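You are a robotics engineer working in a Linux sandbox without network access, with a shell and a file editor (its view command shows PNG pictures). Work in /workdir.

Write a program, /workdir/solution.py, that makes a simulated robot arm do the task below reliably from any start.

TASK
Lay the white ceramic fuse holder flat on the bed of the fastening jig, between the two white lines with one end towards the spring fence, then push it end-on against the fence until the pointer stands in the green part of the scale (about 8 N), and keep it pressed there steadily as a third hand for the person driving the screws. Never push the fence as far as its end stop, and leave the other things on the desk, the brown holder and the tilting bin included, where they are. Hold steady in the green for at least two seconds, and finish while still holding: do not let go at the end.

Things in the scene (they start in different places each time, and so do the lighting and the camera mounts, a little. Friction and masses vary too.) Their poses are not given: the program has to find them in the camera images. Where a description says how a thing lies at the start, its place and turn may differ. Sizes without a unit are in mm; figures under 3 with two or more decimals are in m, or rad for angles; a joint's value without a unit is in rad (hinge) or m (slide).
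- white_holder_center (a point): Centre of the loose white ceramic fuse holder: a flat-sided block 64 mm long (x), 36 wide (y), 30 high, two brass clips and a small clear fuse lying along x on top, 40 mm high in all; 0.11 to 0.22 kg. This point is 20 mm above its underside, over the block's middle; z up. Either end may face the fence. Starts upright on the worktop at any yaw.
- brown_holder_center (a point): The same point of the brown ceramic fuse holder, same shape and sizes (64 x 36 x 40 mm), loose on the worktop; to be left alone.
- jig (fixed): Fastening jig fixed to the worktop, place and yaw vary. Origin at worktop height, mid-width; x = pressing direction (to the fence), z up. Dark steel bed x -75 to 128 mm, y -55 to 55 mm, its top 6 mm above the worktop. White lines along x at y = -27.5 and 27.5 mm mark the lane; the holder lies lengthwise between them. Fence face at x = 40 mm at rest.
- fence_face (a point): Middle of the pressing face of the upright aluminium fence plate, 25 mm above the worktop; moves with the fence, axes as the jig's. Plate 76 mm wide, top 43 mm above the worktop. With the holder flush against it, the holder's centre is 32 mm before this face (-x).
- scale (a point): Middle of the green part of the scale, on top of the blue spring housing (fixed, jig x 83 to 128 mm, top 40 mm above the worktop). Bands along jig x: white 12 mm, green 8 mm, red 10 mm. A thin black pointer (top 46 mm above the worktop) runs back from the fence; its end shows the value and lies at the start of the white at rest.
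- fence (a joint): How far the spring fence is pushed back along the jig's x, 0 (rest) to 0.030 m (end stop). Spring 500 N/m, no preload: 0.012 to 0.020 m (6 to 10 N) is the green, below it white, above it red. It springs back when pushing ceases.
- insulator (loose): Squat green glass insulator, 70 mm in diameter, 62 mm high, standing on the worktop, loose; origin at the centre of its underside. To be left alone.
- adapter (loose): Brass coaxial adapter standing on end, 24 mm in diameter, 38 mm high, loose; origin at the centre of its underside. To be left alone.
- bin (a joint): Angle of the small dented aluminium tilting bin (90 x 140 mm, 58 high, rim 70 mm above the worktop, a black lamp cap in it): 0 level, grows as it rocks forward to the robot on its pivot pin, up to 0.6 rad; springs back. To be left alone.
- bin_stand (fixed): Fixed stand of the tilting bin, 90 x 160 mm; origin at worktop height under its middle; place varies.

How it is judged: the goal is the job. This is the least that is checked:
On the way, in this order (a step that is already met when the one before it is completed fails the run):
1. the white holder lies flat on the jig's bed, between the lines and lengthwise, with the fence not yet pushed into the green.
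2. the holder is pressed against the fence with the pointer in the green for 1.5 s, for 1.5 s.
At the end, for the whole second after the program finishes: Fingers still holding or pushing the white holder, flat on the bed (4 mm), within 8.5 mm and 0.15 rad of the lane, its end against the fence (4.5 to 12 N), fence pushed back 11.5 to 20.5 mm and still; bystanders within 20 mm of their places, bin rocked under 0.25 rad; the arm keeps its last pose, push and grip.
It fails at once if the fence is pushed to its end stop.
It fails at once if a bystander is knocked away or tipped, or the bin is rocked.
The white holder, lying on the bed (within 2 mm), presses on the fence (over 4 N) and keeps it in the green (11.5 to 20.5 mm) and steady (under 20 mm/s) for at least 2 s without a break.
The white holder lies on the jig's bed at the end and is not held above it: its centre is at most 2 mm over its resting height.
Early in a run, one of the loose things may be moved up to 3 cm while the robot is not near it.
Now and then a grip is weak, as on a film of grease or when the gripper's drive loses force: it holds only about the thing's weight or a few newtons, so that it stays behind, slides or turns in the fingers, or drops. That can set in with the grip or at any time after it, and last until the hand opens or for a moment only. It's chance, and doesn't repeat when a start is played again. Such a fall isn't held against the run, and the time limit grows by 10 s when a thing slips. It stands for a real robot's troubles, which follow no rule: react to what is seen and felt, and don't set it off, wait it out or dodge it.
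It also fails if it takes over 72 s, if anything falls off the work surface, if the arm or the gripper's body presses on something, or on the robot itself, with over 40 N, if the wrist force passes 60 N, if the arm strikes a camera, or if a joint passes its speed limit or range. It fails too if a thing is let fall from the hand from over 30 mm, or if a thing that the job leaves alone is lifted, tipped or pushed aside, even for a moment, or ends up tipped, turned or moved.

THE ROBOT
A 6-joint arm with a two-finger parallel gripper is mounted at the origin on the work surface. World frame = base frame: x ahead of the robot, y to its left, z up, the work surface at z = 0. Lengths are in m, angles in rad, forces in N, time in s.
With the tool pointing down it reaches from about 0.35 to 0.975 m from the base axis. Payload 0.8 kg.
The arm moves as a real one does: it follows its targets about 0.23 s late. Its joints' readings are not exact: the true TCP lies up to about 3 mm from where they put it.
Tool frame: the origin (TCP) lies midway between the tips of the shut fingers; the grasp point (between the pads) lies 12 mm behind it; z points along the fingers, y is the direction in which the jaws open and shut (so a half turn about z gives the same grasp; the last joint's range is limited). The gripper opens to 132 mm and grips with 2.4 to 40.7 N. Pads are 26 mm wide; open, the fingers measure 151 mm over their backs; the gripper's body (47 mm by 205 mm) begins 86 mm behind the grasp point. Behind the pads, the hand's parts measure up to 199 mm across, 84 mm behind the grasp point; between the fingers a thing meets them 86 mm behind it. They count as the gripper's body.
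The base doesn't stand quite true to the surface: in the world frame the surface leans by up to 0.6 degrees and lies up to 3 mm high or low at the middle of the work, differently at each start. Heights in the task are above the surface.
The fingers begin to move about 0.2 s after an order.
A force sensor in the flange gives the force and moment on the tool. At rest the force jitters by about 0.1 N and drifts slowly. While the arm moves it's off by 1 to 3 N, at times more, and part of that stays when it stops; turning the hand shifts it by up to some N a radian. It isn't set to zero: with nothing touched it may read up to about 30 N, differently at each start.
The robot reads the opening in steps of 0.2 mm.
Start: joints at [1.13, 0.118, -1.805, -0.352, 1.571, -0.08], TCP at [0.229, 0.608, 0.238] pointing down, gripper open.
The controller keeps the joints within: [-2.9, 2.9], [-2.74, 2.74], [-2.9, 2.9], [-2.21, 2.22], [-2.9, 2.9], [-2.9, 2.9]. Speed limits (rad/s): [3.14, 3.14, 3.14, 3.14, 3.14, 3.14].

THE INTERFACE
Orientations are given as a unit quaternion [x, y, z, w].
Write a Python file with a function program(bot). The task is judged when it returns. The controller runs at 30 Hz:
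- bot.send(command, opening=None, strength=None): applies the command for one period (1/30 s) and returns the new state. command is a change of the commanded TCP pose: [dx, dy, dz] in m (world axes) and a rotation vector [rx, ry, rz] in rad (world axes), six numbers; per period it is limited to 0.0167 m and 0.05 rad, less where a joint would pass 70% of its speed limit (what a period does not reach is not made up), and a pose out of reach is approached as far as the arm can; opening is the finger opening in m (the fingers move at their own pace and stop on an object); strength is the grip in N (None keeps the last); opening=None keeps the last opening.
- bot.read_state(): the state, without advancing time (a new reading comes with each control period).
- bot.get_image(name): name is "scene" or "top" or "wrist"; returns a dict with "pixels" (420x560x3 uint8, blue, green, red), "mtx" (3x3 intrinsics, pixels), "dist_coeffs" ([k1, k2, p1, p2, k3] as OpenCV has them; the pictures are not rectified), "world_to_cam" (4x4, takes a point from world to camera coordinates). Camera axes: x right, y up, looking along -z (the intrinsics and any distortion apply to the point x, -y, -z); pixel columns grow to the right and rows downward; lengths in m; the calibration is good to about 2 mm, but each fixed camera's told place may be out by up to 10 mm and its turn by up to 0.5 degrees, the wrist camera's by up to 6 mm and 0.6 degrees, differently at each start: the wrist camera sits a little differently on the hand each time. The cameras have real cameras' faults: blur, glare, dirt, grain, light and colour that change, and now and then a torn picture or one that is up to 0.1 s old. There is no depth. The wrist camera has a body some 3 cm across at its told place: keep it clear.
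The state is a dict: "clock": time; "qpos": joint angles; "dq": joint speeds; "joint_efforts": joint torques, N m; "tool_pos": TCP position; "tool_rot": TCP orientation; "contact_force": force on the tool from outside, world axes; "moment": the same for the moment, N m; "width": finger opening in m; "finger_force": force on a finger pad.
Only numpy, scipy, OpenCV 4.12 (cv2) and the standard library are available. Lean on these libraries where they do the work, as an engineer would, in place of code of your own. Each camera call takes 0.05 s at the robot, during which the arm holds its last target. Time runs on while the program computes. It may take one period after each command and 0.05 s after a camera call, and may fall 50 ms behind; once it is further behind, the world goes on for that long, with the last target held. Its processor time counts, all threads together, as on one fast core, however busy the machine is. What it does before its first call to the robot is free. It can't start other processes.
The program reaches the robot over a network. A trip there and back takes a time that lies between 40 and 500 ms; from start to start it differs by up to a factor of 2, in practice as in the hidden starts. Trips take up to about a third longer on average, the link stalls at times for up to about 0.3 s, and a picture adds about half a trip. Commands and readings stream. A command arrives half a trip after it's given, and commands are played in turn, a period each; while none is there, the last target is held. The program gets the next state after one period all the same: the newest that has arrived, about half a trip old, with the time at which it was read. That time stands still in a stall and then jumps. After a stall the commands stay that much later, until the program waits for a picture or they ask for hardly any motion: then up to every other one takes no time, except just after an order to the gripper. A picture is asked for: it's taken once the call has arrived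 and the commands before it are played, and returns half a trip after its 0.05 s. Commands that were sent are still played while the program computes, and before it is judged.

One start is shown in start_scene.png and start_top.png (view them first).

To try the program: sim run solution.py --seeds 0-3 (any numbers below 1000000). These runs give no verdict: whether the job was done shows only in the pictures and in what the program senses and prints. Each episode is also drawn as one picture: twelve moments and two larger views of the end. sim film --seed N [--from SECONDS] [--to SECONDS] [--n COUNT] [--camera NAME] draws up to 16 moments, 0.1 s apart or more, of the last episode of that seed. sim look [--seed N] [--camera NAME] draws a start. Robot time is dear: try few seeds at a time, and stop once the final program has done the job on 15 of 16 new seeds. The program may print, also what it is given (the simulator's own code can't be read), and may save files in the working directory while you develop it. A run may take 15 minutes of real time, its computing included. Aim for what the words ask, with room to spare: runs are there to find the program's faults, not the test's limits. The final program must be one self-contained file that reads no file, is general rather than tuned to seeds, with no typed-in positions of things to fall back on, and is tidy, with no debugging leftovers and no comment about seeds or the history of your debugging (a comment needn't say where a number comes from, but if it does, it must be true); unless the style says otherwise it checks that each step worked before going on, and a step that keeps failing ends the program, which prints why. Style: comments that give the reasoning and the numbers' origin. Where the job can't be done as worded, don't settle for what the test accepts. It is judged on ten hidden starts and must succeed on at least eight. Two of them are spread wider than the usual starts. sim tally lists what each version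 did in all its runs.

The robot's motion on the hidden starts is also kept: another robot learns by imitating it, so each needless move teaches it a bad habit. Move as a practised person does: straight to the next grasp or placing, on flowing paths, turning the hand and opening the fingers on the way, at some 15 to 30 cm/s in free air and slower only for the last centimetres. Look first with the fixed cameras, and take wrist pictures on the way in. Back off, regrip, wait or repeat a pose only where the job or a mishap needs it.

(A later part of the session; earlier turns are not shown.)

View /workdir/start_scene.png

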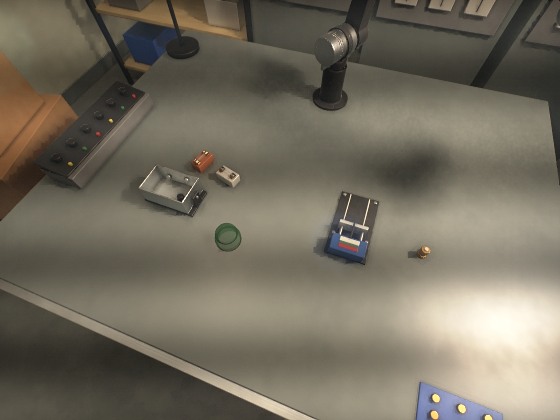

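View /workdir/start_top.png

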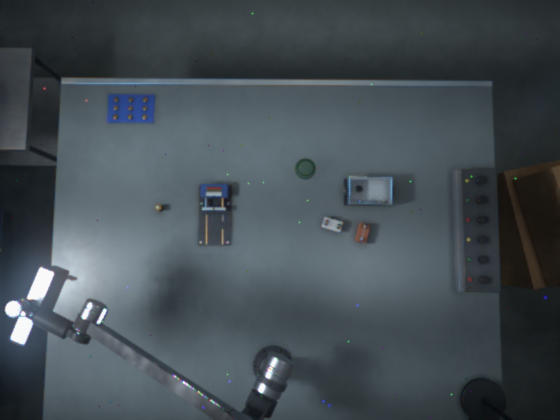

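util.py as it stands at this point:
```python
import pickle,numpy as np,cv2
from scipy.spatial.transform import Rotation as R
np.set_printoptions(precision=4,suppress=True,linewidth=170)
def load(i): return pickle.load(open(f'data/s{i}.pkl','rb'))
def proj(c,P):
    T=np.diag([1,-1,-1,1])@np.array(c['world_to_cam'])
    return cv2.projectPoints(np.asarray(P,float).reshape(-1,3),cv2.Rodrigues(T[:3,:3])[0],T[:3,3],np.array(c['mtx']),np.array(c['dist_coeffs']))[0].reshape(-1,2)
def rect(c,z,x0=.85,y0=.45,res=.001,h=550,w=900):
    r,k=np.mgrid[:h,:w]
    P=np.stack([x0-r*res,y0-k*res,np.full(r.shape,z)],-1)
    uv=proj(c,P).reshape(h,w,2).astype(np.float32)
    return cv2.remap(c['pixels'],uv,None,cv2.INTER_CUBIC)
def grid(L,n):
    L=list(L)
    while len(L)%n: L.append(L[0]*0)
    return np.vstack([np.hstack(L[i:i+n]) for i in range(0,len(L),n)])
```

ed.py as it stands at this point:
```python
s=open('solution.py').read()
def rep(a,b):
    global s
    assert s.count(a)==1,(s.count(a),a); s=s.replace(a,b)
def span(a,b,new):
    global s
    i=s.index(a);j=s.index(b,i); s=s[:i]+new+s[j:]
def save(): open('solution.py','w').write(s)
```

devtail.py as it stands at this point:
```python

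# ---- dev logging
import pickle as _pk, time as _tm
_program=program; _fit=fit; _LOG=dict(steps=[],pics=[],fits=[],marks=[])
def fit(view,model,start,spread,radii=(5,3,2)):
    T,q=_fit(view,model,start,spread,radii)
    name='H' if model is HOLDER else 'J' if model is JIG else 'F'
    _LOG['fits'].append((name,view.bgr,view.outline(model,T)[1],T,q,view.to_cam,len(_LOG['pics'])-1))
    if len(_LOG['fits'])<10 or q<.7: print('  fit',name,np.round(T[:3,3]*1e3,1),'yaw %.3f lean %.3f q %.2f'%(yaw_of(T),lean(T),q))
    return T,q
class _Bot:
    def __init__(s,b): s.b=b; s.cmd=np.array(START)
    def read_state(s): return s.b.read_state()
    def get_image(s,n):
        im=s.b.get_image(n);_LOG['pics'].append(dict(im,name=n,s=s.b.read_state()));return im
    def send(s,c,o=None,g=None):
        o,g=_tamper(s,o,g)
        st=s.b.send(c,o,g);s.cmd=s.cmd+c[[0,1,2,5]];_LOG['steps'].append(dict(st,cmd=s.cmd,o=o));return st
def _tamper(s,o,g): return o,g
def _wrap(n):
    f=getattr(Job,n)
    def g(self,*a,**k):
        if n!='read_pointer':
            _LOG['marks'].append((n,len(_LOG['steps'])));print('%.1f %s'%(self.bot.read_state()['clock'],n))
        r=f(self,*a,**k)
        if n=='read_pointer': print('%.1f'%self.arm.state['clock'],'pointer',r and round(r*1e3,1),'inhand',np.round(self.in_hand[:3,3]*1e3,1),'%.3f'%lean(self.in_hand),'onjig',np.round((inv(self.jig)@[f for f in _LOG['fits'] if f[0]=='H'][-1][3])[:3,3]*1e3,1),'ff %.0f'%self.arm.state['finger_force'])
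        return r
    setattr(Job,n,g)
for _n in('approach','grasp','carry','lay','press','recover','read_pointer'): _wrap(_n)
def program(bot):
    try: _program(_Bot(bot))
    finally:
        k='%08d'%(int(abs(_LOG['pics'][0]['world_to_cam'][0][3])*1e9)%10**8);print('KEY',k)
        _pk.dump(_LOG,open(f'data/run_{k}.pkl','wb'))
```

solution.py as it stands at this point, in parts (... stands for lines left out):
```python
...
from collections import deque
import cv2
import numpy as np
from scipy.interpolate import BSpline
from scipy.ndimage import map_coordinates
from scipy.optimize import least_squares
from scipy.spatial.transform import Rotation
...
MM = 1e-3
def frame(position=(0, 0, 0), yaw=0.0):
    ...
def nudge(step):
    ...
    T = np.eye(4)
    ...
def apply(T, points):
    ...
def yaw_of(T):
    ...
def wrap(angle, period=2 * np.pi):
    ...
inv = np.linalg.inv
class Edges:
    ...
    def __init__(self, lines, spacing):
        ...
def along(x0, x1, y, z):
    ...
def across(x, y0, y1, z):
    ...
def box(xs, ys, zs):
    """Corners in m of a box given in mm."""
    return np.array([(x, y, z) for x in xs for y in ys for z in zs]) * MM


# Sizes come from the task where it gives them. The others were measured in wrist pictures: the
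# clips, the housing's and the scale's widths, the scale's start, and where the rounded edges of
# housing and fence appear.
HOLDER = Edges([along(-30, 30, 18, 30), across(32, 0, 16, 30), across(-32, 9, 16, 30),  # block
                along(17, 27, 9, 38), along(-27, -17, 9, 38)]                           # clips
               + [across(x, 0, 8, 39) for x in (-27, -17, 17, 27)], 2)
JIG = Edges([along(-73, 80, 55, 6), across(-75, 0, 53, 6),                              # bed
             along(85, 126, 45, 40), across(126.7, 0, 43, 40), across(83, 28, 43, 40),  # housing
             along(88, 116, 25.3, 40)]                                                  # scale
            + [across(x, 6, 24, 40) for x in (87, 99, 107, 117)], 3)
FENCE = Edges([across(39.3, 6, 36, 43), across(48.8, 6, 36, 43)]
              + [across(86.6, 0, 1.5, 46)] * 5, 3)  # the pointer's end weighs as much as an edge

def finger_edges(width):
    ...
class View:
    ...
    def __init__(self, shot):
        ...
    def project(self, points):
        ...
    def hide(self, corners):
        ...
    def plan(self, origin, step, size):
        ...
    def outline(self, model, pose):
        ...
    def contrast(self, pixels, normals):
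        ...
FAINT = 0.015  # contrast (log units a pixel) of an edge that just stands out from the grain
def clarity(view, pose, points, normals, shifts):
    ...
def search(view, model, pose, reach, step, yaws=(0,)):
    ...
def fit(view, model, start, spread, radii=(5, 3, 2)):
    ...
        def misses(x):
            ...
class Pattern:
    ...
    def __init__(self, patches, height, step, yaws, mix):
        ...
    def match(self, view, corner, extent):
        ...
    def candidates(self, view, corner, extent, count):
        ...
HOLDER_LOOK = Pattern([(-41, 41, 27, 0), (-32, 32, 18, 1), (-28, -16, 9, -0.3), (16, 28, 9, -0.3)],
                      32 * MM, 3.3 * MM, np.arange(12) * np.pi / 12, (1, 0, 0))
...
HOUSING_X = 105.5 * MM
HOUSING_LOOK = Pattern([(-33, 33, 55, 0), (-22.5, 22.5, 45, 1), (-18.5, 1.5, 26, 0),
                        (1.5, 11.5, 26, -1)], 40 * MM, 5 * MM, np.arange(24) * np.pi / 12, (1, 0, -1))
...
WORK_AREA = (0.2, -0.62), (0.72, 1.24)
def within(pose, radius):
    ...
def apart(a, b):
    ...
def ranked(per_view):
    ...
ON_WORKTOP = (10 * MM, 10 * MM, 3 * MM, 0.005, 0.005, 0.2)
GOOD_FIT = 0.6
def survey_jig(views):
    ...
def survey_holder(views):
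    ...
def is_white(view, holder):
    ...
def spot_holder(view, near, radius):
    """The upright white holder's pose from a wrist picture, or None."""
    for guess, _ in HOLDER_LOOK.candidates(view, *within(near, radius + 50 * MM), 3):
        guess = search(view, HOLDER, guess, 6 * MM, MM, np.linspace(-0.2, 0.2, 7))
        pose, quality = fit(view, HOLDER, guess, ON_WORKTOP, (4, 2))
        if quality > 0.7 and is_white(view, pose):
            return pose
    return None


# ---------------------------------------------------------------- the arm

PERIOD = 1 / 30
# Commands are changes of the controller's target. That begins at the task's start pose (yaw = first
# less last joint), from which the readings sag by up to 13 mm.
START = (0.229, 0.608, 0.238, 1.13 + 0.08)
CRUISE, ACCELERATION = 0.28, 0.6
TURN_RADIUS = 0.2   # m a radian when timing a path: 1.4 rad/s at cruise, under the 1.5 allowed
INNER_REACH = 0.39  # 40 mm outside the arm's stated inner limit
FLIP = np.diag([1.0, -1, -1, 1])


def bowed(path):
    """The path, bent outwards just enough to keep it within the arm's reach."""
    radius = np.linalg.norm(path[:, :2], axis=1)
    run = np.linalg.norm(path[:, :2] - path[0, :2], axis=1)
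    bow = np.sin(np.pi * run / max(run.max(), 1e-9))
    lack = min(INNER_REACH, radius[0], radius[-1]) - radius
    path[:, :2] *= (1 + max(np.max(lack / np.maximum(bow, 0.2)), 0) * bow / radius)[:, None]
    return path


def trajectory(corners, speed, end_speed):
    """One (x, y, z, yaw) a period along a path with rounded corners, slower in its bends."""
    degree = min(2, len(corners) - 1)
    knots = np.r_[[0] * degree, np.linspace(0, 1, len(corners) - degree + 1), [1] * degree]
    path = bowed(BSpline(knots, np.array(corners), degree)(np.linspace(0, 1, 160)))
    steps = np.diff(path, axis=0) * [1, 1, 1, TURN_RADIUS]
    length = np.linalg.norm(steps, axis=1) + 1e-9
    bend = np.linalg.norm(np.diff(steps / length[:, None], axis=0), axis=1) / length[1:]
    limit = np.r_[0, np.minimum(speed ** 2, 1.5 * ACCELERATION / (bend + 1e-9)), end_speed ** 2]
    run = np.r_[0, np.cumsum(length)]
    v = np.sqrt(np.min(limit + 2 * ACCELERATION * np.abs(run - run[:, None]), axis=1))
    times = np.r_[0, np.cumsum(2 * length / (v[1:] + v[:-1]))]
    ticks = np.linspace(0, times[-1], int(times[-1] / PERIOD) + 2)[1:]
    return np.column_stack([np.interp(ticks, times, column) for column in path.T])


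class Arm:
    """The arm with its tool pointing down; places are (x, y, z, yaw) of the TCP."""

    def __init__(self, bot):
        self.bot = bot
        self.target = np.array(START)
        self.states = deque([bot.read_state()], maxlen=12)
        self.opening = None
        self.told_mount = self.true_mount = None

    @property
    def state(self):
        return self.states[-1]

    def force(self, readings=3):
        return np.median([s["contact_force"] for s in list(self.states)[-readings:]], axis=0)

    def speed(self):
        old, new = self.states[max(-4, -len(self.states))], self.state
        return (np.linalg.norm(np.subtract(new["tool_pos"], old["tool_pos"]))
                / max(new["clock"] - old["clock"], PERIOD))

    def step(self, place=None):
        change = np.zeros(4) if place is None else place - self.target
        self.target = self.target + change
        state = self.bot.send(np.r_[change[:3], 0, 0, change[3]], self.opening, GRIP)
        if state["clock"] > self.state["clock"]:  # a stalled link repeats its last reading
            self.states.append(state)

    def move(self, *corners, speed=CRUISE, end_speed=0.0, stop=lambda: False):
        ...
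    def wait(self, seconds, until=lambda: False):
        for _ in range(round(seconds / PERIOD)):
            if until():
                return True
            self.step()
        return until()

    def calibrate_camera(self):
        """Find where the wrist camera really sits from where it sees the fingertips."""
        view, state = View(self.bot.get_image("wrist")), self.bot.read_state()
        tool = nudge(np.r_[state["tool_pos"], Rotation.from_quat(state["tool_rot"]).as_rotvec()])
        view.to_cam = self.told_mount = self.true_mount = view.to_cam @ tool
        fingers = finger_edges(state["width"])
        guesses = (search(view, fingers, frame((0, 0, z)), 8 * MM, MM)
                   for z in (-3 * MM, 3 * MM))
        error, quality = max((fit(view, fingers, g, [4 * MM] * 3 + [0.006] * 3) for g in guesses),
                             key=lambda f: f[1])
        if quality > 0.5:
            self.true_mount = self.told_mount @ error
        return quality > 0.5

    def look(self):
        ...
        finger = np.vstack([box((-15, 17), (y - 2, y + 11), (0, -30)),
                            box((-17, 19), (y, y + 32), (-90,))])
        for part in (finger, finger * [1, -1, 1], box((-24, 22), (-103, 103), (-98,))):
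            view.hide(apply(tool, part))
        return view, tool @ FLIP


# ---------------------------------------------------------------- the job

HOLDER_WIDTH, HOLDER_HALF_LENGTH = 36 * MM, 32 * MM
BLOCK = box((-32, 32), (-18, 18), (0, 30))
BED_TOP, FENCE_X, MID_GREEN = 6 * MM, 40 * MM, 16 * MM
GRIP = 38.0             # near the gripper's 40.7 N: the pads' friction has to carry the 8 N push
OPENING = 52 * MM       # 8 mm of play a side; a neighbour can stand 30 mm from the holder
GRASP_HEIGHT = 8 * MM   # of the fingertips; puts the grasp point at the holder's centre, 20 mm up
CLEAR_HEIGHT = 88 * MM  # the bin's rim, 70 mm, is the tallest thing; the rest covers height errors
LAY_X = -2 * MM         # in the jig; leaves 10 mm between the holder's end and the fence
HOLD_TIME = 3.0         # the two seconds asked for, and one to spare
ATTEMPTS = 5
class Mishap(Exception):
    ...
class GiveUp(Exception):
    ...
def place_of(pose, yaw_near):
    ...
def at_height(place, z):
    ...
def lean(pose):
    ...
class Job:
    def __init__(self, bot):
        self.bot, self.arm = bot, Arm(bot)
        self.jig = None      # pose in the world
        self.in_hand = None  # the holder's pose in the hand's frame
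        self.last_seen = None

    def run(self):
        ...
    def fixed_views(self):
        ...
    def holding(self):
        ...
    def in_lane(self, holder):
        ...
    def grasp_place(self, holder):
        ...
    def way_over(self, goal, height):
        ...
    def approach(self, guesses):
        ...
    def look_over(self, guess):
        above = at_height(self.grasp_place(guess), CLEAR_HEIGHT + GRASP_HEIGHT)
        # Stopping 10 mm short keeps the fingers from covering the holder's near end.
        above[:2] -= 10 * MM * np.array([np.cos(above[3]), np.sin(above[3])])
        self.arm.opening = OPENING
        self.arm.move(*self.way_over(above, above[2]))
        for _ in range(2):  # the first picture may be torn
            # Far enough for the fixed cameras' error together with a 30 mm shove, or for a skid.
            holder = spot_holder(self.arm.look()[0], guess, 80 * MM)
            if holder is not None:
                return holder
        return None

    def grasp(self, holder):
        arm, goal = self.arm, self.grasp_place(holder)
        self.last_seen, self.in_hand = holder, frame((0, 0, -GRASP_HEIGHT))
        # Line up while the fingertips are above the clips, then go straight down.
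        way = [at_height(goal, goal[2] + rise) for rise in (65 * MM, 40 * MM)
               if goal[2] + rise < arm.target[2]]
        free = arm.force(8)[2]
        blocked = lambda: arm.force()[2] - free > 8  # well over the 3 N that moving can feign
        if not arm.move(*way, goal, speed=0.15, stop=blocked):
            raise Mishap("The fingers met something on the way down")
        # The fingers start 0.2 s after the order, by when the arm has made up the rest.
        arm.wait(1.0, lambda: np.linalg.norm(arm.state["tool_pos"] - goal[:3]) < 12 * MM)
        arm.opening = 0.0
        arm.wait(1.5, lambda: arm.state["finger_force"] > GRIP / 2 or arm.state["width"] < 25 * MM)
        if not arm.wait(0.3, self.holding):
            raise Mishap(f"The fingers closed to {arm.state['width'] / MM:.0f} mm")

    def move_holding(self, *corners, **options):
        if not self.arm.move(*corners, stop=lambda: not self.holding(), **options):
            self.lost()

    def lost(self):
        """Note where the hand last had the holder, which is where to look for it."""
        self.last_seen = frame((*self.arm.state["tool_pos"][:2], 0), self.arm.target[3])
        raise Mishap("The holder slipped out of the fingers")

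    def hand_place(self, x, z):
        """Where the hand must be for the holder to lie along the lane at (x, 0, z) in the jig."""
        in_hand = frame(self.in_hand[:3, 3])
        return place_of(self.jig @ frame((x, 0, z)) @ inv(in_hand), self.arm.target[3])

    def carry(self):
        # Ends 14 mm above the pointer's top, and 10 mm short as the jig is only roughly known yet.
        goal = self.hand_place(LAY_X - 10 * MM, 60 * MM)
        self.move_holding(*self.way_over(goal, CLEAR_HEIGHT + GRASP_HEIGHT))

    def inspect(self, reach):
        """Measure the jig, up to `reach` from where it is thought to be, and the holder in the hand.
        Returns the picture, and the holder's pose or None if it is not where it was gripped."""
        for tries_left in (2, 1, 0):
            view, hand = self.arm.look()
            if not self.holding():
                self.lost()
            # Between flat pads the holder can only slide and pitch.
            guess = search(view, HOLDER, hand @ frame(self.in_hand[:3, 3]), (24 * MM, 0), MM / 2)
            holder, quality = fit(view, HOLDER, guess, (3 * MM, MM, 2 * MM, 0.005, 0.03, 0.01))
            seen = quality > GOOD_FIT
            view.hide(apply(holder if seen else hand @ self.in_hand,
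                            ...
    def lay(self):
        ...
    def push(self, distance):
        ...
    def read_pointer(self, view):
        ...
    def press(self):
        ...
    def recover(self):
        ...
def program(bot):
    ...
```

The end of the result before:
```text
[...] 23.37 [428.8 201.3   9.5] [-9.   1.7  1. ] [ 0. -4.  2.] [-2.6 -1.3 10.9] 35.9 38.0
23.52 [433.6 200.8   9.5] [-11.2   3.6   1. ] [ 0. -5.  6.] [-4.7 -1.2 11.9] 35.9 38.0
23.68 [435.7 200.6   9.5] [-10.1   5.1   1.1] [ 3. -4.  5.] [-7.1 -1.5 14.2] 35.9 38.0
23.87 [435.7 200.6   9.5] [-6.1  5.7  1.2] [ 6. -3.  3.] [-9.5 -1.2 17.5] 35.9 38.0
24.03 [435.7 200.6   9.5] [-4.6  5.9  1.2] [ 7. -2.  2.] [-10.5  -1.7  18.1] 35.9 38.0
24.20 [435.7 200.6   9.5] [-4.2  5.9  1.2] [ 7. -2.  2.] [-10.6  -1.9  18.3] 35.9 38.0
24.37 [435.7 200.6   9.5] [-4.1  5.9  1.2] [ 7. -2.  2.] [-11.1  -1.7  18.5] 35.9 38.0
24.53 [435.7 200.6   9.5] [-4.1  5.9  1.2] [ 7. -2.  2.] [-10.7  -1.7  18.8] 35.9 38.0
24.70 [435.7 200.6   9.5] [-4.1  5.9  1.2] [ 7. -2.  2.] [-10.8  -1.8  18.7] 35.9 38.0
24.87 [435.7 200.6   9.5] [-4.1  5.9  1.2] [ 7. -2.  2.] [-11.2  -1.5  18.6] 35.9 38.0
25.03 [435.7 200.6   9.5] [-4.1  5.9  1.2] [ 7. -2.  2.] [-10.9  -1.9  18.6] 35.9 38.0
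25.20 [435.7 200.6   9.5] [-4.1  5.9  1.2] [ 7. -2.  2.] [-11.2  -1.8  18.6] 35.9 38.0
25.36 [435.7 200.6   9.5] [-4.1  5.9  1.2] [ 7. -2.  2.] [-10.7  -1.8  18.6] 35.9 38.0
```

```bash
cd /workdir; mkdir -p data/v1; cp data/r?.pkl data/v1/; cat > t3.py <<'E'
from util import *
from solution import *
C=[]
for s in range(6):
    G=pickle.load(open(f'data/v1/r{s}.pkl','rb'))
    p=G['pics'][2];st=p['s'];print(R.from_quat(st['tool_rot']).inv().apply(inv(p['world_to_cam'])[:3,3]-st['tool_pos'])*1e3)
    H=[f for f in G['fits'] if f[0]=='H']
    H2=[f for f in H if f[3][2,3]>.05]
    for j,f in enumerate([H[0],H2[0]]):
        if s==0 and j: continue
        v=View(G['pics'][f[6]]);v.to_cam=f[5];T=f[3]
        if (inv(T)@inv(v.to_cam))[0,3]<0:T=T@frame(yaw=np.pi)
        C.append((j,v,T))
C.sort(key=lambda c:c[0])
B=Edges([along(-30,30,18,30),across(-32,10,16,30),across(-32,10,16,30),across(32,0,16,0)],2)
lines=dict(side=along(-30,30,18,30),fr=across(32,0,16,30),fb=across(32,0,16,0),re=across(-32,10,16,30),co=along(18,26,9,38),co2=along(-26,-18,9,38),ci=along(18,26,5,40),ci2=along(-26,-18,5,40),**{f'c{x}':across(x,0,8,39) for x in(-27,-17,17,27)})
out={k:[] for k in lines};st={k:[] for k in lines};ims=[]
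for j,v,T in C:
    T,q=fit(v,B,T,(.003,.003,.001,.002,.002,.1),(4,3,2))
    im=cv2.resize(v.bgr,None,fx=4,fy=4,interpolation=2)
    for k,l in lines.items():
        m=Edges([l],1);p,px,n=v.outline(m,T)
        for u in px[::2]: cv2.circle(im,tuple((u*4+2).astype(int)),1,(0,0,255))
        d=np.array([1,0,0])*np.ones((len(p),1)) if l[0][0]==l[1][0] else np.sign(p[:,1:2])*[0,1,0]
        o=np.arange(-2.5,2.5,.1);s=v.contrast(v.project(apply(T,p[:,None]+o[:,None]*d[:,None]*MM)),n);out[k].append(np.median(o[s.argmax(1)]));st[k].append(np.median(s.max(1)))
    c=v.project(apply(T,[0,0,.027]))*4;ims.append(cv2.getRectSubPix(im,(340,600),tuple(c)))
for k in out: print(k,np.round(out[k],1),np.round(np.array(st[k])*100))
cv2.imwrite('pics/a.png',grid(ims[1:],5))
E
python3 t3.py
```

View /workdir/pics/a.png

```text
[  73.008    14.3888 -163.7003]
[  73.9779   14.4679 -168.6518]
[  73.9739   14.4875 -168.6587]
[  73.9016   14.4695 -168.259 ]
[  73.9827   14.4582 -168.6565]
[  73.9761   14.5071 -168.6581]
side [ 0.1  0.  -0.1  0.  -0.1  0.  -0.3  0.2 -0.1 -0.  -0.3] [17. 29. 18. 27. 21. 23. 18. 14. 22. 18. 21.]
fr [ 2.  -0.2  0.4  1.7  1.1  0.8  1.   0.5  0.5  0.8 -0.5] [13. 18. 11. 19. 17. 11.  6.  9.  8.  8.  7.]
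fb [-0.4 -2.5 -2.5 -0.1  0.2 -0.1  0.1 -0.1 -0.1  0.2  0.1] [13.  5.  9. 19. 17. 11.  3. 20. 31. 15.  5.]
re [ 0.1 -0.1  0.   1.5 -0.1 -0.  -0.2  0.4 -0.1 -0.2  0. ] [13. 16. 13. 18. 21. 12. 18. 11.  6. 12. 19.]
co [ 0.6 -1.1 -0.4 -1.   0.1  0.2 -0.7 -1.6 -1.2 -0.1  0. ] [10. 15.  7. 15. 17. 17.  6.  6. 18. 12.  8.]
co2 [ 0.3  0.3 -0.9 -0.6  0.6 -1.6 -1.7 -1.9 -1.4 -1.3 -1.9] [ 6. 14.  7. 13. 11. 19.  9. 12. 10. 11. 11.]
ci [-0.3 -2.1  0.  -2.5 -2.5 -2.5 -1.4  0.7  2.4 -2.5 -1.8] [18. 19.  9. 20. 18. 17.  7.  8. 17. 12. 14.]
ci2 [-2.5 -1.4 -0.4 -2.5 -1.4 -1.2 -1.1  1.9  1.1 -2.5 -1.2] [19. 13.  9. 17. 24. 32. 26. 12.  9. 19. 36.]
c-27 [-1.9 -2.5 -1.9 -0.7 -2.5 -0.8 -0.9 -1.1 -1.3 -2.5 -2.5] [10.  0.  3.  6. 16.  5.  3.  5. 13. 21. 16.]
c-17 [-2.5 -2.5  2.4  2.4  0.9 -2.5 -2.5 -2.5 -1.9 -2.5 -2.5] [0. 0. 6. 3. 2. 0. 0. 0. 0. 0. 0.]
c17 [-1.  -1.8 -2.3 -0.8 -1.2 -1.1 -0.7 -1.6 -2.4 -1.8 -1.8] [ 4. 11.  3.  6.  7.  6. 10.  2.  6. 11.  7.]
c27 [1.  0.3 0.5 1.3 0.5 1.6 0.6 2.4 1.8 0.7 2.1] [ 4. 17.  8. 13.  5.  5.  3.  4. 16.  5. 13.]
```

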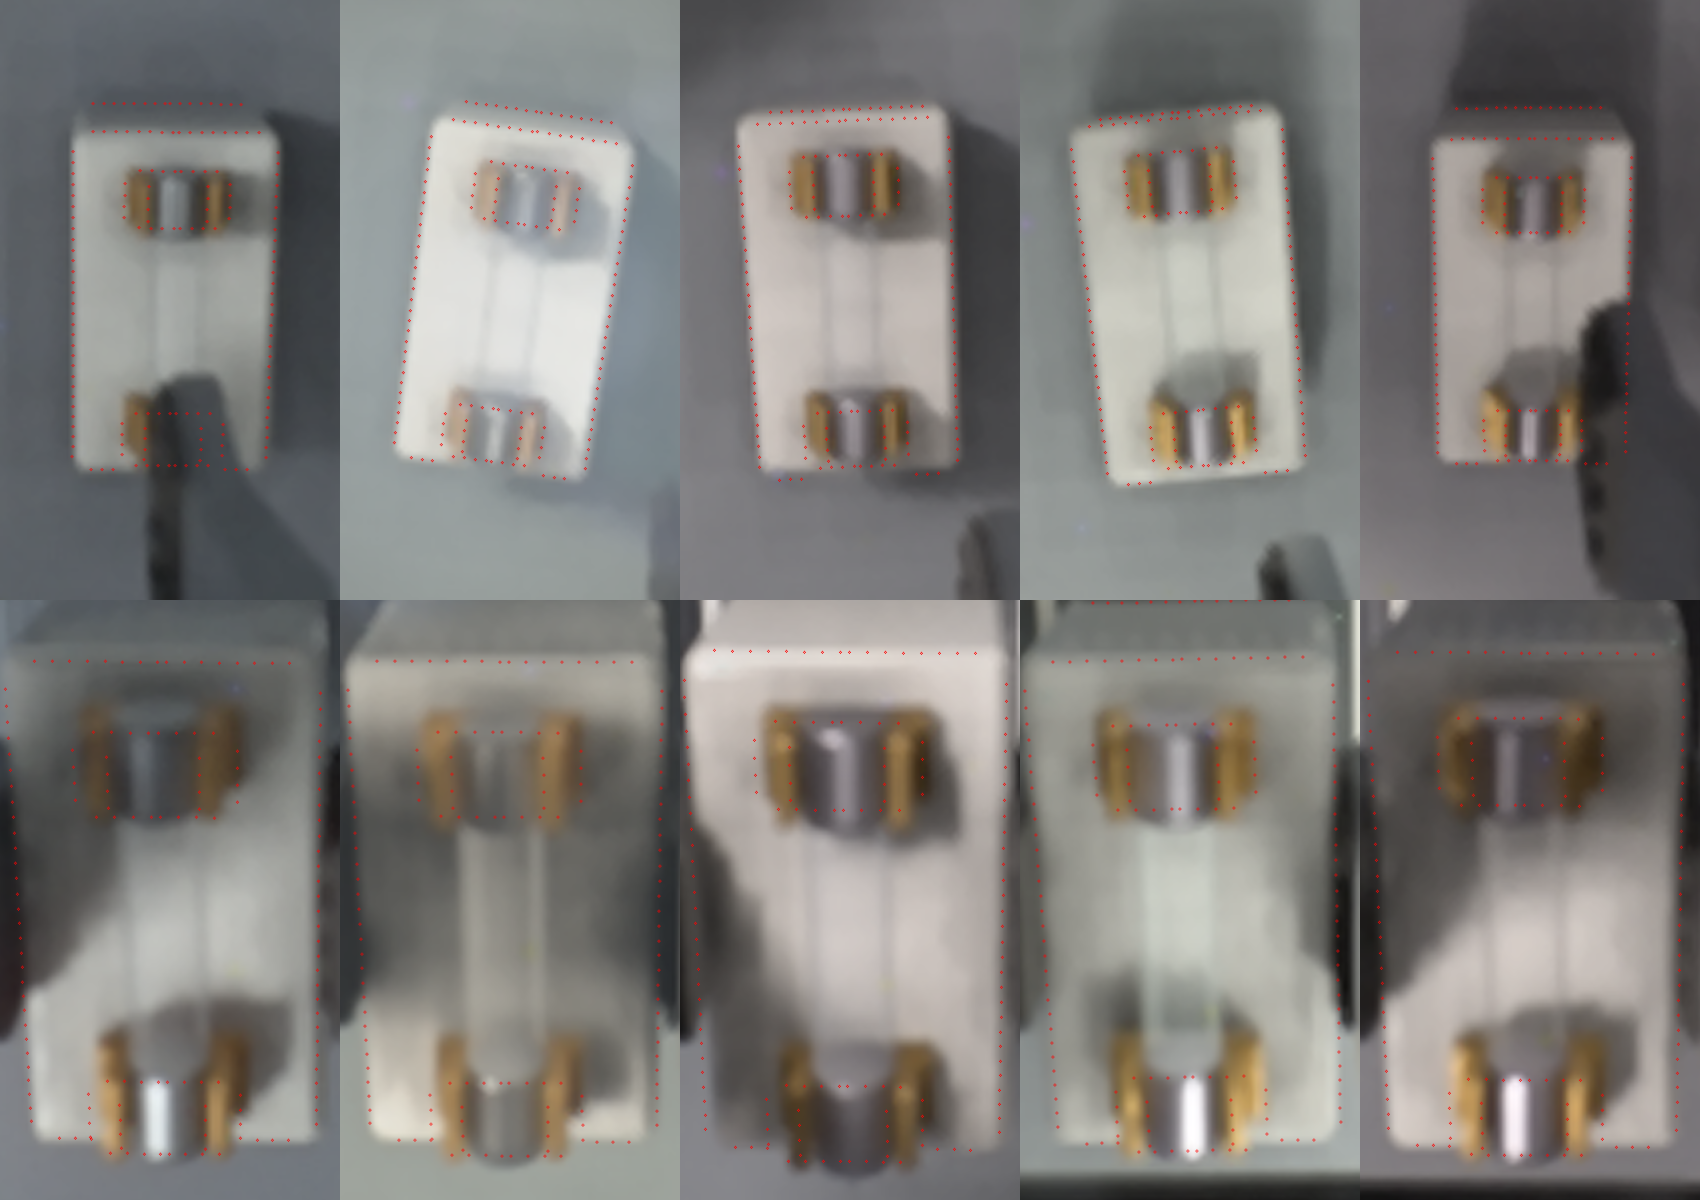

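```bash
cd /workdir; python3 - <<'E'
from ed import *
span("HOLDER = Edges(","JIG = Edges",'''# The holder is modelled as seen from its +x end, with that end's foot and the clips' feet in sight.
HOLDER = Edges([along(-30, 30, 18, 30), across(32.5, 0, 16, 30), across(32, 6, 16, 0),  # block
                across(-32, 10, 16, 30), along(18, 27, 8.5, 38), along(-25, -16, 8.3, 38),
                across(27.5, 2, 8, 30), across(15.7, 2, 8, 39),                         # clips
                across(-16.5, 2, 8, 30), across(-28.3, 2, 8, 39)], 2)
''')
rep('''        guess = search(view, HOLDER, guess, 6 * MM''','''        guess[2, 3] = near[2, 3]
        if inv(view.to_cam @ guess)[0, 3] < 0:
            guess = guess @ frame(yaw=np.pi)
        guess = search(view, HOLDER, guess, 6 * MM''')
rep("quality > 0.7 and is_white","quality > GOOD_FIT and is_white")
rep('''    return None


# ---------------------------------------------------------------- the arm''','''    return None


def side_gaps(view, holder):
    """Free width of worktop where the fingers will come down, to the holder's left and right.
    The loose things (brown, green, brass) stand out from the grey by hue, and shadows do not."""
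    plan = view.plan(holder @ frame((-18 * MM, -60 * MM, 0)), MM, (37, 121))
    tint = plan - np.median(view.log[::8, ::8], axis=(0, 1))
    taken = (np.ptp(tint, axis=2) > 0.3).sum(axis=1) > 2
    # Within 3 mm of the holder's side (18 mm out) its own top is in the line of sight.
    return (3 + np.array([np.argmax(np.r_[side[21:], True])
                          for side in (taken[60:], taken[60::-1])])) * MM


def spot_in_hand(view, hand, expected):
    """The gripped holder's pose in the hand, or None. Between flat pads it can only slide and
    pitch; a pitched pose has to fit clearly better than a level one to be believed."""
    fits = []
    for pitch in (0, -0.25, 0.25):
        swing = frame((0, 0, 20 * MM)) @ nudge((0, 0, 0, 0, pitch, 0)) @ frame((0, 0, -20 * MM))
        guess = search(view, HOLDER, hand @ expected @ swing, (20 * MM, 0), MM / 2)
        pose, quality = fit(view, HOLDER, guess, (3 * MM, MM, 3 * MM, 0.005, 0.04, 0.01), (6, 3))
        fits.append((quality - 0.4 * abs(pitch), inv(hand) @ pose))
        if quality > 0.8:
            break
    quality, pose = max(fits, key=lambda f: f[0])
    return pose if quality > 0.5 else None


def spot_jig(view, guess, reach):
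    """The jig's pose from a wrist picture, up to `reach` from the guess, or None."""
    fits = []
    for lift in (0, 6 * MM, -6 * MM):  # the worktop's and the arm's errors in height
        start = search(view, JIG, guess @ frame((0, 0, lift)), reach, 2 * MM, (-0.03, 0, 0.03))
        fits.append(fit(view, JIG, start, (10 * MM, 10 * MM, 5 * MM, 0.002, 0.002, 0.1), (7, 4, 3)))
        if fits[-1][1] > 0.7:
            break
    pose, quality = max(fits, key=lambda f: f[1])
    return pose if quality > GOOD_FIT else None


def read_pointer(view, jig):
    """How far the fence is pushed back, or None: the shift along the jig's x that best lays the
    pointer's end and the edges of the fence's top on the picture's edges."""
    travels = np.arange(-2, 31, 0.25) * MM
    points, _, normals = view.outline(FENCE, jig @ frame((travels[-1], 0, 0)))
    score = clarity(view, jig, points, normals, travels[:, None] * [1, 0, 0])
    return travels[score.argmax()] if score.max() > 0.35 else None


# ---------------------------------------------------------------- the arm''')
rep("self.told_mount = self.true_mount = None","self.mount = None  # takes points from the tool's frame to the wrist camera's")
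span("    def calibrate_camera","# ---------------------------------------------------------------- the job",'''    def settle(self):
        """Let the arm catch up in free air. A picture may be 0.1 s old: at under 20 mm/s and slowing,
        that costs about a millimetre."""
        self.wait(1.0, lambda: self.speed() < 0.02 and self.lag() < 4 * MM)

    def wrist_view(self):
        """A wrist picture, and the tool's pose as it was taken."""
        view = View(self.bot.get_image("wrist"))
        self.states.append(self.bot.read_state())
        turn = Rotation.from_quat(self.state["tool_rot"]).as_rotvec()
        return view, nudge(np.r_[self.state["tool_pos"], turn])

    def calibrate_camera(self):
        """Find where the wrist camera really sits from where it sees the fingertips."""
        view, tool = self.wrist_view()
        view.to_cam = self.mount = view.to_cam @ tool
        fingers = finger_edges(self.state["width"])
        guesses = (search(view, fingers, frame((0, 0, z)), 9 * MM, MM) for z in (-4 * MM, 4 * MM))
        error, quality = max((fit(view, fingers, g, [4 * MM] * 3 + [0.006] * 3) for g in guesses),
                             key=lambda f: f[1])
        if quality > GOOD_FIT:
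            self.mount = self.mount @ error
        return quality > GOOD_FIT

    def look(self):
        """A calibrated wrist picture with the hand masked out, and the hand's pose (z up)."""
        view, tool = self.wrist_view()
        view.to_cam = self.mount @ inv(tool)
        y = self.state["width"] / MM / 2
        finger = np.vstack([box((-15, 17), (y - 2, y + 11), (0, -30)),
                            box((-17, 19), (y, y + 32), (-90,))])
        for part in (finger, finger * [1, -1, 1], box((-24, 17), (-103, 103), (-98,))):
            view.hide(apply(tool, part))
        return view, tool @ FLIP


''')
rep('''    def step(self, place=None):''','''    def lag(self):
        return np.linalg.norm(self.state["tool_pos"] - self.target[:3])

    def step(self, place=None):''')
rep("    def speed(self):\n","    def velocity(self):\n")
rep('''        return (np.linalg.norm(np.subtract(new["tool_pos"], old["tool_pos"]))
                / max(new["clock"] - old["clock"], PERIOD))
''','''        elapsed = max(new["clock"] - old["clock"], PERIOD)
        return np.subtract(new["tool_pos"], old["tool_pos"]) / elapsed

    def speed(self):
        return np.linalg.norm(self.velocity())
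''')
span("HOLDER_WIDTH, HOLDER_HALF","def program",'''HOLDER_WIDTH, BED_TOP, MID_GREEN = 36 * MM, 6 * MM, 16 * MM
FLUSH_X = 8 * MM        # the holder's centre in the jig as its end meets the fence: 40 - 32 mm
LAY_X = -2 * MM         # 10 mm short of that, since the soft arm slides 5 mm on as it touches down
GRIP = 38.0             # near the gripper's 40.7 N: the pads' friction has to carry the 8 N push
PLAY = 7 * MM           # between pad and holder on the way down; the arm sways by up to 4 mm
OPENING = HOLDER_WIDTH + 2 * PLAY
FINGER = 9.5 * MM       # thickness: half of 151 - 132 mm
GRASP_HEIGHT = 8 * MM   # of the fingertips; puts the grasp point at the holder's centre, 20 mm up
# Fingertip height at which a gripped holder clears the tallest thing, the bin's 70 mm, by 15 mm.
TRAVEL_HEIGHT = 85 * MM + GRASP_HEIGHT
HOLD_TIME = 3.0         # the two seconds asked for, and one to spare
ATTEMPTS = 6


class Mishap(Exception):
    """A step did not work; taking hold of the holder anew may mend it."""


class GiveUp(Exception):
    """A step keeps failing."""


def at_height(place, z):
    return np.r_[place[:2], z, place[3]]


def lean(pose):
    return np.arccos(min(pose[2, 2], 1))


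def lined_up(holder, other, margin):
    """Whether the holder lies along the other frame's x axis, within `margin` sideways."""
    pose = inv(other) @ holder
    return (abs(pose[0, 3]) < 42 * MM and abs(pose[1, 3]) < margin
            and abs(wrap(yaw_of(pose), np.pi)) < 0.1)


def grasp_place(holder, yaw_near):
    """Either end may face the fence, so take the one that needs less turning."""
    yaw = yaw_near + wrap(yaw_of(holder) - yaw_near, np.pi)
    return np.r_[holder[:3, 3] + (0, 0, GRASP_HEIGHT), yaw]


def way_over(start, goal):
    """Corners of a path that rises straight out from among the things and crosses above them."""
    if start[2] > TRAVEL_HEIGHT - 5 * MM:
        return [goal]
    distance = np.linalg.norm(goal[:2] - start[:2])
    if distance < 40 * MM:  # nothing can stand in between
        return [at_height(start, goal[2]), goal]
    bend = min(60 * MM / distance, 0.4)
    return [at_height(start, (start[2] + 2 * TRAVEL_HEIGHT) / 3),
            *(at_height(start + share * (goal - start), TRAVEL_HEIGHT)
              for share in (0, bend, 1 - bend)), goal]


class Job:
    def __init__(self, bot):
        self.bot, self.arm = bot, Arm(bot)
        self.jig = None       # pose in the world
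        self.holder = None    # pose in the world, where it last lay or was lost
        self.in_hand = None   # the gripped holder's pose in the hand's frame
        self.slipped = False  # whether the present grip has shown itself weak

    def run(self):
        views = self.fixed_views()
        self.jig = survey_jig(views)
        if not any(self.arm.calibrate_camera() for _ in range(3)):
            print("The fingertips were not made out; using the wrist camera's told place.")
        self.approach(survey_holder(views))
        for _ in range(ATTEMPTS):
            try:
                self.grasp()
                if not lined_up(self.holder, self.jig, 4 * MM):
                    self.carry()
                    self.lay()
                self.press()
                return
            except Mishap as mishap:
                print(f"{mishap}; taking hold again.")
                self.recover()
        raise GiveUp(f"no lasting hold in {ATTEMPTS} attempts")

    def fixed_views(self):
        return [View(self.bot.get_image(name)) for name in ("top", "scene")]

    def holding(self):
        return abs(self.arm.state["width"] - HOLDER_WIDTH) < 3 * MM

    def grip_failed(self):
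        """Watch the grip: raise if the holder is gone, and tell if the pads have lost force."""
        if not self.holding():
            self.holder = frame((*self.arm.state["tool_pos"][:2], 0), self.arm.target[3])
            raise Mishap("The holder slipped out of the fingers")
        self.slipped |= all(self.arm.states[-k]["finger_force"] < 0.85 * GRIP for k in (1, 2))
        return self.slipped

    def hand_place(self, x, y, z):
        """Where the hand must be for the holder to lie along the lane at (x, y, z) in the jig."""
        yaw = self.arm.target[3]
        return np.r_[apply(self.jig, (x, y, z) - self.in_hand[:3, 3]),
                     yaw + wrap(yaw_of(self.jig) - yaw)]

    def on_jig(self, hand_position):
        """Where in the jig the gripped holder is with the hand at this position."""
        return apply(inv(self.jig), hand_position[:3]) + self.in_hand[:3, 3]

    def find_holder(self, near, radius):
        """Take a wrist picture; if the holder is in it, note its pose and the room beside it."""
        view, hand = self.arm.look()
        view.hide(apply(self.jig, box((39, 50), (-38, 38), (6, 43))))  # the fence may cover its end
        holder = spot_holder(view, near, radius)
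        if holder is not None:
            self.holder, self.gaps = holder, side_gaps(view, holder)
        return holder is not None

    def look_over(self, guess):
        """Go above the guess, narrowing the fingers on the way, and look for the holder there."""
        # Face the way the jig does, as far as the last joint allows: the hand's yaw may differ from
        # the arm's bearing by 0.9 + pi / 2 here, which leaves 0.4 of that joint's 2.9 rad.
        bearing = np.arctan2(guess[1, 3], guess[0, 3])
        facing = bearing + np.clip(wrap(yaw_of(self.jig) - bearing), -0.9, 0.9)
        above = at_height(grasp_place(guess, facing), TRAVEL_HEIGHT)
        self.arm.opening = OPENING
        self.arm.move(*way_over(self.arm.target, above))
        self.arm.settle()
        # 80 mm covers the fixed cameras' error plus a 30 mm shove. A first picture may be torn.
        return any(self.find_holder(guess, radius) for radius in (80 * MM, 140 * MM))

    def approach(self, guesses):
        if not any(self.look_over(guess) for guess in guesses):
            raise GiveUp("the white holder was not found standing upright")

    def grasp(self):
        arm = self.arm
        # Beside a close neighbour a finger keeps nearer to the holder, which may be brushed.
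        left, right = np.clip(0.4 * (self.gaps - FINGER), 2.5 * MM, PLAY)
        goal = grasp_place(self.holder @ frame((0, (left - right) / 2, 0)), arm.target[3])
        arm.opening = HOLDER_WIDTH + left + right
        # Line up while the fingertips are above the clips, then go straight down.
        way = [at_height(goal, goal[2] + rise) for rise in (65 * MM, 40 * MM)
               if goal[2] + rise < arm.target[2]]
        free = arm.force(8)[2]

        def blocked():
            return arm.force()[2] - free > 8  # well over the 3 N that moving can feign

        if arm.move(*way, goal, speed=0.13 if min(left, right) > 6 * MM else 0.06, stop=blocked):
            # The fingers start 0.2 s after the order, by when the arm has made up the last 12 mm.
            arm.wait(1.0, lambda: arm.lag() < 12 * MM or blocked())
        if blocked():
            raise Mishap("The fingers met something on the way down")
        arm.opening = 0.0
        self.in_hand, self.slipped = frame((0, 0, -GRASP_HEIGHT)), False
        if not arm.wait(1.5, lambda: self.holding() and arm.state["finger_force"] > 0.85 * GRIP):
            raise Mishap("The fingers got no firm hold")

    def carry(self):
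        arm, start = self.arm, self.arm.target
        # Ends 14 mm above the pointer's top, and 5 mm short as the jig is only roughly known yet.
        goal = self.hand_place(LAY_X - 5 * MM, 0, 60 * MM)

        def weak_at_lift():
            """Further on there is no place known to be free but the bed, so then keep going."""
            return self.grip_failed() and np.linalg.norm(arm.target[:2] - start[:2]) < 5 * MM

        if not arm.move(*way_over(start, goal), stop=weak_at_lift):
            # Put it back, but do not bear down on a holder that has sunk in the fingers.
            free = arm.force(12)[2]
            if arm.move(start, stop=lambda: not self.holding() or arm.force()[2] - free > 8):
                arm.settle()
            raise Mishap("The grip went weak on lifting")
        arm.settle()

    def inspect(self, reach):
        """Measure the jig anew past the gripped holder; returns the picture and the hand's pose."""
        for _ in range(3):
            view, hand = self.arm.look()
            self.grip_failed()
            unmasked = view.hidden.copy()
            view.hide(apply(hand @ self.in_hand, box((-34, 34), (-20, 20), (0, 34))))
            jig, view.hidden = spot_jig(view, self.jig, reach), unmasked
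            if jig is not None:
                self.jig = jig
                return view, hand
            reach += 10 * MM
        raise GiveUp("the wrist camera does not make out the jig")

    def lay(self):
        arm = self.arm
        seen = spot_in_hand(*self.inspect(22 * MM), self.in_hand)
        # A lean of 0.06 rad lifts the holder's centre by 2 mm.
        level = seen is not None and lean(seen) < 0.06
        self.slipped |= not level or np.linalg.norm((seen - self.in_hand)[:3, 3]) > 8 * MM
        if level:
            self.in_hand = frame(seen[:3, 3])
        # Feel for the bed over the last 3 mm. A holder that has turned hangs up to 20 mm lower, and
        # may reach further towards the fence.
        x, gap = (LAY_X, 3 * MM) if level else (LAY_X - 20 * MM, 20 * MM)
        self.holder = self.jig @ frame((x, 0, BED_TOP))
        goal = self.hand_place(x, 0, BED_TOP + gap)
        creep, free = 0.012, arm.force(8)[2]

        def landed():
            """Motion alone can feign a force, and joint friction a halt, so ask for both."""
            self.grip_failed()
            load = arm.force()[2] - free
            return load > 12 or (load > 4 and arm.velocity()[2] > -creep / 3 and arm.lag() > 3 * MM)

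        arm.move(at_height(goal, goal[2] + 25 * MM), goal, speed=0.12, end_speed=creep, stop=landed)
        while not landed():
            if arm.target[2] < self.jig[2, 3] - 15 * MM:
                raise GiveUp("the bed was not felt where it was seen")
            arm.step(arm.target - (0, 0, creep * PERIOD, 0))
        # The target has run ahead by the lag of arm and link; take that back.
        arm.move(at_height(arm.target, arm.state["tool_pos"][2]))
        if self.slipped or abs(self.on_jig(arm.target)[2] - BED_TOP) > 5 * MM:
            raise Mishap("The holder may have shifted in the fingers")

    def push(self, distance, stop):
        """Slide along the lane until the arm comes to rest. Under load the soft arm drifts some 5 mm
        sideways, so aim as far to the other side; a gain of one is stable whatever the delay."""
        arm = self.arm
        x, y, _ = self.on_jig(arm.target)
        xs = trajectory([(x, 0, 0, 0), (x + distance, 0, 0, 0)], 0.025, 0)[:, 0]
        for k in range(len(xs) + round(1.2 / PERIOD)):
            y += 0.2 * (-self.on_jig(arm.state["tool_pos"])[1] - y)
            arm.step(at_height(self.hand_place(xs[min(k, len(xs) - 1)], y, BED_TOP), arm.target[2]))
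            if stop() or (k > len(xs) + 0.5 / PERIOD and arm.speed() < 0.004):
                return

    def press(self):
        arm = self.arm
        self.push(FLUSH_X + MID_GREEN - self.on_jig(arm.target)[0], self.grip_failed)
        since, setbacks = None, 0
        while setbacks < 6:
            view, hand = self.inspect(4 * MM)
            travel = read_pointer(view, self.jig)
            if travel is None:
                setbacks += 1
                continue
            # What the hand has advanced and the fence has not, the holder has slid in the fingers.
            x, y, _ = self.on_jig(hand[:3, 3])
            self.slipped |= x - FLUSH_X - travel > 5 * MM
            if self.slipped or abs(y) > 7 * MM:  # the lines leave 8 mm to either side
                if travel > 2 * MM:  # unload the spring, or it would shoot the holder away
                    self.push(-travel - 3 * MM, lambda: False)
                self.holder = self.jig @ frame((0, 0, BED_TOP))
                raise Mishap("The grip gave way" if self.slipped else "The holder ran out of line")
            if abs(travel - MID_GREEN) > 2 * MM:  # keep to the middle half of the green
                self.push(MID_GREEN - travel, self.grip_failed)
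                since, setbacks = None, setbacks + 1
                continue
            since = since or arm.state["clock"]
            if arm.state["clock"] - since > HOLD_TIME:
                print(f"Holding in the green, the fence pushed back {travel / MM:.1f} mm.")
                return
            arm.wait(0.5, self.grip_failed)
        raise GiveUp("the pointer cannot be read, or does not stay in the green")

    def recover(self):
        """Open the hand and find the holder again: between the fingers, nearby, or anywhere."""
        arm = self.arm
        between_fingers, arm.opening = self.holding(), OPENING
        if between_fingers:
            arm.wait(1.2, lambda: arm.state["width"] > OPENING - 4 * MM)
            hand = frame(arm.target[:3], arm.target[3])
            if self.find_holder(self.holder, 30 * MM) and lined_up(self.holder, hand, PLAY):
                return
        if not self.look_over(self.holder):
            self.approach(survey_holder(self.fixed_views()))


''')
rep("        self.in_hand = None   #","        self.gaps = None      # free width to its left and right\n        self.in_hand = None   #")
save()
s=open('devtail.py').read()
a=s.index("def _wrap");b=s.index("def program")
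s=s[:a]+'''_J=[]
def _wrap(n):
    f=getattr(Job,n)
    def g(self,*a,**k):
        _J[:]=[self];_LOG['marks'].append((n,len(_LOG['steps'])))
        print('%.1f %s'%(self.bot.read_state()['clock'],n),np.round(self.gaps*1e3) if n=='grasp' else np.round(self.on_jig(self.arm.target)*1e3,1) if n=='press' else '')
        return f(self,*a,**k)
    setattr(Job,n,g)
for _n in('approach','grasp','carry','lay','press','recover'): _wrap(_n)
_rp=read_pointer;_ih=spot_in_hand;_last=[9]
def read_pointer(v,j):
    r=_rp(v,j);J=_J[0]
    if r is None or abs(r-_last[0])>.0006:
        print('%.1f'%J.arm.state['clock'],'pointer',r and round(r*1e3,1),'onjig',np.round(J.on_jig(J.arm.state['tool_pos'])*1e3,1),'ff %.0f'%J.arm.state['finger_force']);_last[0]=r or 9
    return r
def spot_in_hand(*a):
    r=_ih(*a);print('  inhand',r if r is None else (np.round(r[:3,3]*1e3,1),round(float(r[2,0]),3)));return r
'''+s[b:]
s=s.replace("if len(_LOG['fits'])<10 or q<.7: print(","if q<.7 and q>.3: print(").replace("print('KEY',k)","print('KEY',k);print(' '.join('%s%.2f'%(f[0],f[4]) for f in _LOG['fits'][:12]))").replace("_program=program;","np.set_printoptions(suppress=True);_program=program;")
open('devtail.py','w').write(s)
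E
cat > t4.py <<'E'
# replay perception on saved wrist pictures
from util import *
import solution as S,sys,time
from solution import *
_f=S.fit;Q=[]
def f(*a,**k):
    r=_f(*a,**k);Q.append('%.2f'%r[1]);return r
S.fit=f
class B:
    def read_state(s): return s.p['s']
    def get_image(s,n): return s.p
for fn in sys.argv[1:]:
    G=pickle.load(open(fn,'rb'));P=G['pics'];b=B();b.p=P[2];a=Arm(b);a.calibrate_camera();jig=survey_jig([View(p) for p in P[:2]]);print(fn,Q)
    for k,p in enumerate(P[3:18],3):
        if p['name']!='wrist':continue
        Q.clear();b.p=p;v,h=a.look();t=time.process_time()
        if abs(p['s']['width']-.036)<.003:
            r=spot_in_hand(v,h,frame((0,0,-.008))) if h[2,3]>.05 else None
            v.hide(apply(h@frame((0,0,-.008)),box((-34,34),(-20,20),(0,34))));j=spot_jig(v,jig,.022 if h[2,3]>.05 else .004)
            if j is not None: jig=j
            print('  ',k,'held',r is not None and (np.round(r[:3,3]*1e3,1),round(float(r[2,0]),3)),np.round(jig[:3,3]*1e3,1),read_pointer(v,jig),Q,'%.2f'%(time.process_time()-t))
        else:
            v.hide(apply(jig,box((39,50),(-38,38),(6,43))));n=h.copy();n[2,3]=jig[2,3]+.006 if apart(h,jig)<.05 else 0
            r=spot_holder(v,n,.08);print('  ',k,'free z%.0f'%(h[2,3]*1e3),r is not None and (np.round(r[:3,3]*1e3,1),side_gaps(v,r)),Q,'%.2f'%(time.process_time()-t))
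E
python3 t4.py data/v1/r?.pkl
```

```text
data/v1/r0.pkl ['0.78', '0.92', '0.83', '0.90']
   3 free z96 (array([ 466.9, -367.2,    0.3]), array([0.043, 0.043])) ['0.76'] 0.03
   4 held False [551.3  73.5   5.2] -0.00025 ['0.41', '0.46', '0.46', '0.90'] 0.03
   5 held False [551.1  73.6   5.4] -0.00025 ['0.41', '0.45', '0.49', '0.91'] 0.03
   6 held False [551.   73.4   5.4] -0.00025 ['0.40', '0.44', '0.48', '0.91'] 0.03
data/v1/r1.pkl ['0.40', '0.44', '0.48', '0.91', '1.00', '1.00', '0.82', '0.80']
   3 free z96 (array([ 626.8, -317.4,   -0.6]), array([0.043, 0.043])) ['0.81'] 0.03
   4 held (array([-1.1,  0.2, -9. ]), -0.003) [526.9  88.4   2. ] 0.0 ['0.61', '0.39', '0.52', '0.85'] 0.03
   5 held False [526.8  89.    1.4] 0.01575 ['0.75'] 0.01
   6 held False [526.9  89.1   1.1] 0.01575 ['0.74'] 0.01
   7 held False [526.9  89.1   1.3] 0.01575 ['0.75'] 0.01
   8 held False [526.9  89.1   1.1] 0.016 ['0.74'] 0.01
   9 held False [526.9  89.2   1.1] 0.01575 ['0.74'] 0.01
   10 held False [526.9  89.1   1.2] 0.01575 ['0.74'] 0.01
data/v1/r2.pkl ['0.74', '1.00', '1.00', '0.80', '0.88']
   3 free z96 (array([ 418.8, -175.1,   -3.2]), array([0.043, 0.043])) ['0.81'] 0.03
   4 held (array([-3. ,  0.7, -8.3]), 0.004) [505.3 216.1   3.9] -0.00025 ['0.65', '0.47', '0.29', '0.81'] 0.03
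   5 held (array([-3.1,  0.7, -8.4]), 0.005) [505.  215.6   3.6] -0.00025 ['0.65', '0.51', '0.32', '0.73'] 0.03
   6 free z15 False ['0.54', '0.12', '0.03'] 0.04
   7 free z97 (array([503.4, 219.2,   5.5]), array([0.043, 0.043])) ['0.86'] 0.03
   8 free z97 (array([503.8, 219.2,   6.1]), array([0.043, 0.043])) ['0.87'] 0.03
   11 free z95 (array([503.3, 220. ,   6.6]), array([0.043, 0.043])) ['0.89'] 0.03
   12 held False [504.6 215.8   3.8] 0.01125 ['0.91'] 0.01
   13 held False [504.6 215.8   3.7] 0.01125 ['0.91'] 0.01
   14 free z15 False ['0.50', '0.08', '0.03'] 0.04
   15 free z97 (array([511.2, 215.3,   7.4]), array([0.043, 0.043])) ['0.89'] 0.03
   16 held False [504.9 215.9   3.8] 0.00025 ['0.87'] 0.01
   17 free z14 (array([504.8, 216.1,  13.5]), array([0.043, 0.043])) ['0.66'] 0.03
data/v1/r3.pkl ['0.66', '1.00', '1.00', '0.83', '0.84']
   3 free z96 (array([ 573.3, -343.2,   -3. ]), array([0.043, 0.043])) ['0.81'] 0.03
   4 free z97 (array([ 566.9, -339.6,   -4.1]), array([0.043, 0.043])) ['0.83'] 0.03
   5 held (array([-1.4,  0.2, -8.1]), -0.001) [411.3 199.2  -0.4] -0.00025 ['0.69', '0.62', '0.51', '0.87'] 0.03
   6 held (array([-1.4,  0.2, -8.2]), 0.001) [411.4 199.1  -0. ] -0.00025 ['0.70', '0.62', '0.51', '0.87'] 0.03
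   7 free z4 (array([416.4, 202.5,   4. ]), array([0.043, 0.043])) ['0.72'] 0.03
   8 free z96 (array([416.6, 202.4,   1.7]), array([0.043, 0.043])) ['0.82'] 0.03
   9 held False [411.2 199.2  -0.3] 0.013000000000000001 ['0.89'] 0.01
   10 free z9 (array([419.1, 205.2,   5.7]), array([0.043, 0.043])) ['0.82'] 0.03
   11 free z98 (array([420.8, 206.6,  10.3]), array([0.043, 0.043])) ['0.82'] 0.03
   12 free z97 (array([414.9, 205.3,  11.3]), array([0.043, 0.043])) ['0.70'] 0.03
   15 free z96 (array([420.7, 206.4,   8.7]), array([0.043, 0.043])) ['0.90'] 0.03
   16 free z96 (array([415.4, 205.8,  10.4]), array([0.043, 0.043])) ['0.68'] 0.03
   17 free z97 False ['0.00', '0.00', '0.00'] 0.03
data/v1/r4.pkl ['0.00', '0.00', '0.00', '0.77', '0.92', '0.85', '0.80']
   3 free z96 (array([ 463.1, -286.6,    2.3]), array([0.043, 0.043])) ['0.80'] 0.03
   4 held (array([-0.7, -0.7, -3.5]), -0.017) [561.7  76.2   4.4] -0.0005 ['0.65', '0.53', '0.53', '0.99'] 0.03
   5 held False [561.1  76.8   4.5] 0.014750000000000001 ['0.87'] 0.01
   6 held False [561.1  76.9   4.5] 0.014750000000000001 ['0.89'] 0.01
   7 free z19 (array([566.7,  75.2,   8.6]), array([0.043, 0.043])) ['0.71'] 0.03
   8 held False [561.   76.8   4.6] 0.01325 ['0.89'] 0.01
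   9 free z14 (array([569.3,  79.2,  10.8]), array([0.043, 0.043])) ['0.78'] 0.03
   10 free z97 (array([570.1,  78.6,  12.7]), array([0.043, 0.043])) ['0.72'] 0.03
   11 free z96 (array([570.9,  78.7,  13.6]), array([0.043, 0.043])) ['0.79'] 0.03
   14 free z96 (array([569.3,  78.4,   7.3]), array([0.043, 0.043])) ['0.71'] 0.03
   15 free z96 (array([569. ,  78.2,   7. ]), array([0.043, 0.043])) ['0.75'] 0.03
   16 free z96 False ['0.33', '0.31', '0.38'] 0.04
   17 free z96 False ['0.42', '0.45', '0.42'] 0.04
data/v1/r5.pkl ['0.42', '0.45', '0.42', '0.89', '0.89', '0.81', '0.93']
   3 free z96 (array([ 466.7, -228.5,   -3.3]), array([0.043, 0.022])) ['0.79'] 0.03
   4 held (array([-7.6, -0.5, -8.2]), -0.162) [559.8 179.4   3.1] -0.0005 ['0.50', '0.41', '0.68', '0.86'] 0.03
   5 held False [559.1 179.3   2.3] 0.0155 ['0.68', '0.67', '0.67'] 0.03
   6 held False [559.1 179.2   2.1] 0.0155 ['0.72'] 0.01
   7 held False [559.1 179.2   2.2] 0.0155 ['0.74'] 0.01
   8 held False [559.1 179.2   2.1] 0.0155 ['0.73'] 0.01
   9 free z16 (array([564.8, 177.8,   7. ]), array([0.043, 0.043])) ['0.89'] 0.03
   10 held False [559.3 178.8   2.2] 0.0045000000000000005 ['0.71'] 0.01
   11 free z17 (array([562.6, 179. ,   6.7]), array([0.043, 0.043])) ['0.72'] 0.03
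   12 held False [558.6 178.2   4.7] 0.012750000000000001 ['0.66', '0.68', '0.67'] 0.02
   13 held False [558.9 179.1   3.5] 0.013000000000000001 ['0.68', '0.69', '0.67'] 0.02
   14 free z14 (array([557.4, 179.1,   7.8]), array([0.043, 0.043])) ['0.79'] 0.03
   15 held False [559.2 179.6   2.5] 0.0165 ['0.65', '0.68', '0.66'] 0.02
   16 held False [559.1 179.5   2. ] 0.0165 ['0.67', '0.63', '0.71'] 0.03
   17 held False [559.2 179.4   1.8] 0.0165 ['0.64', '0.64', '0.70'] 0.02
```

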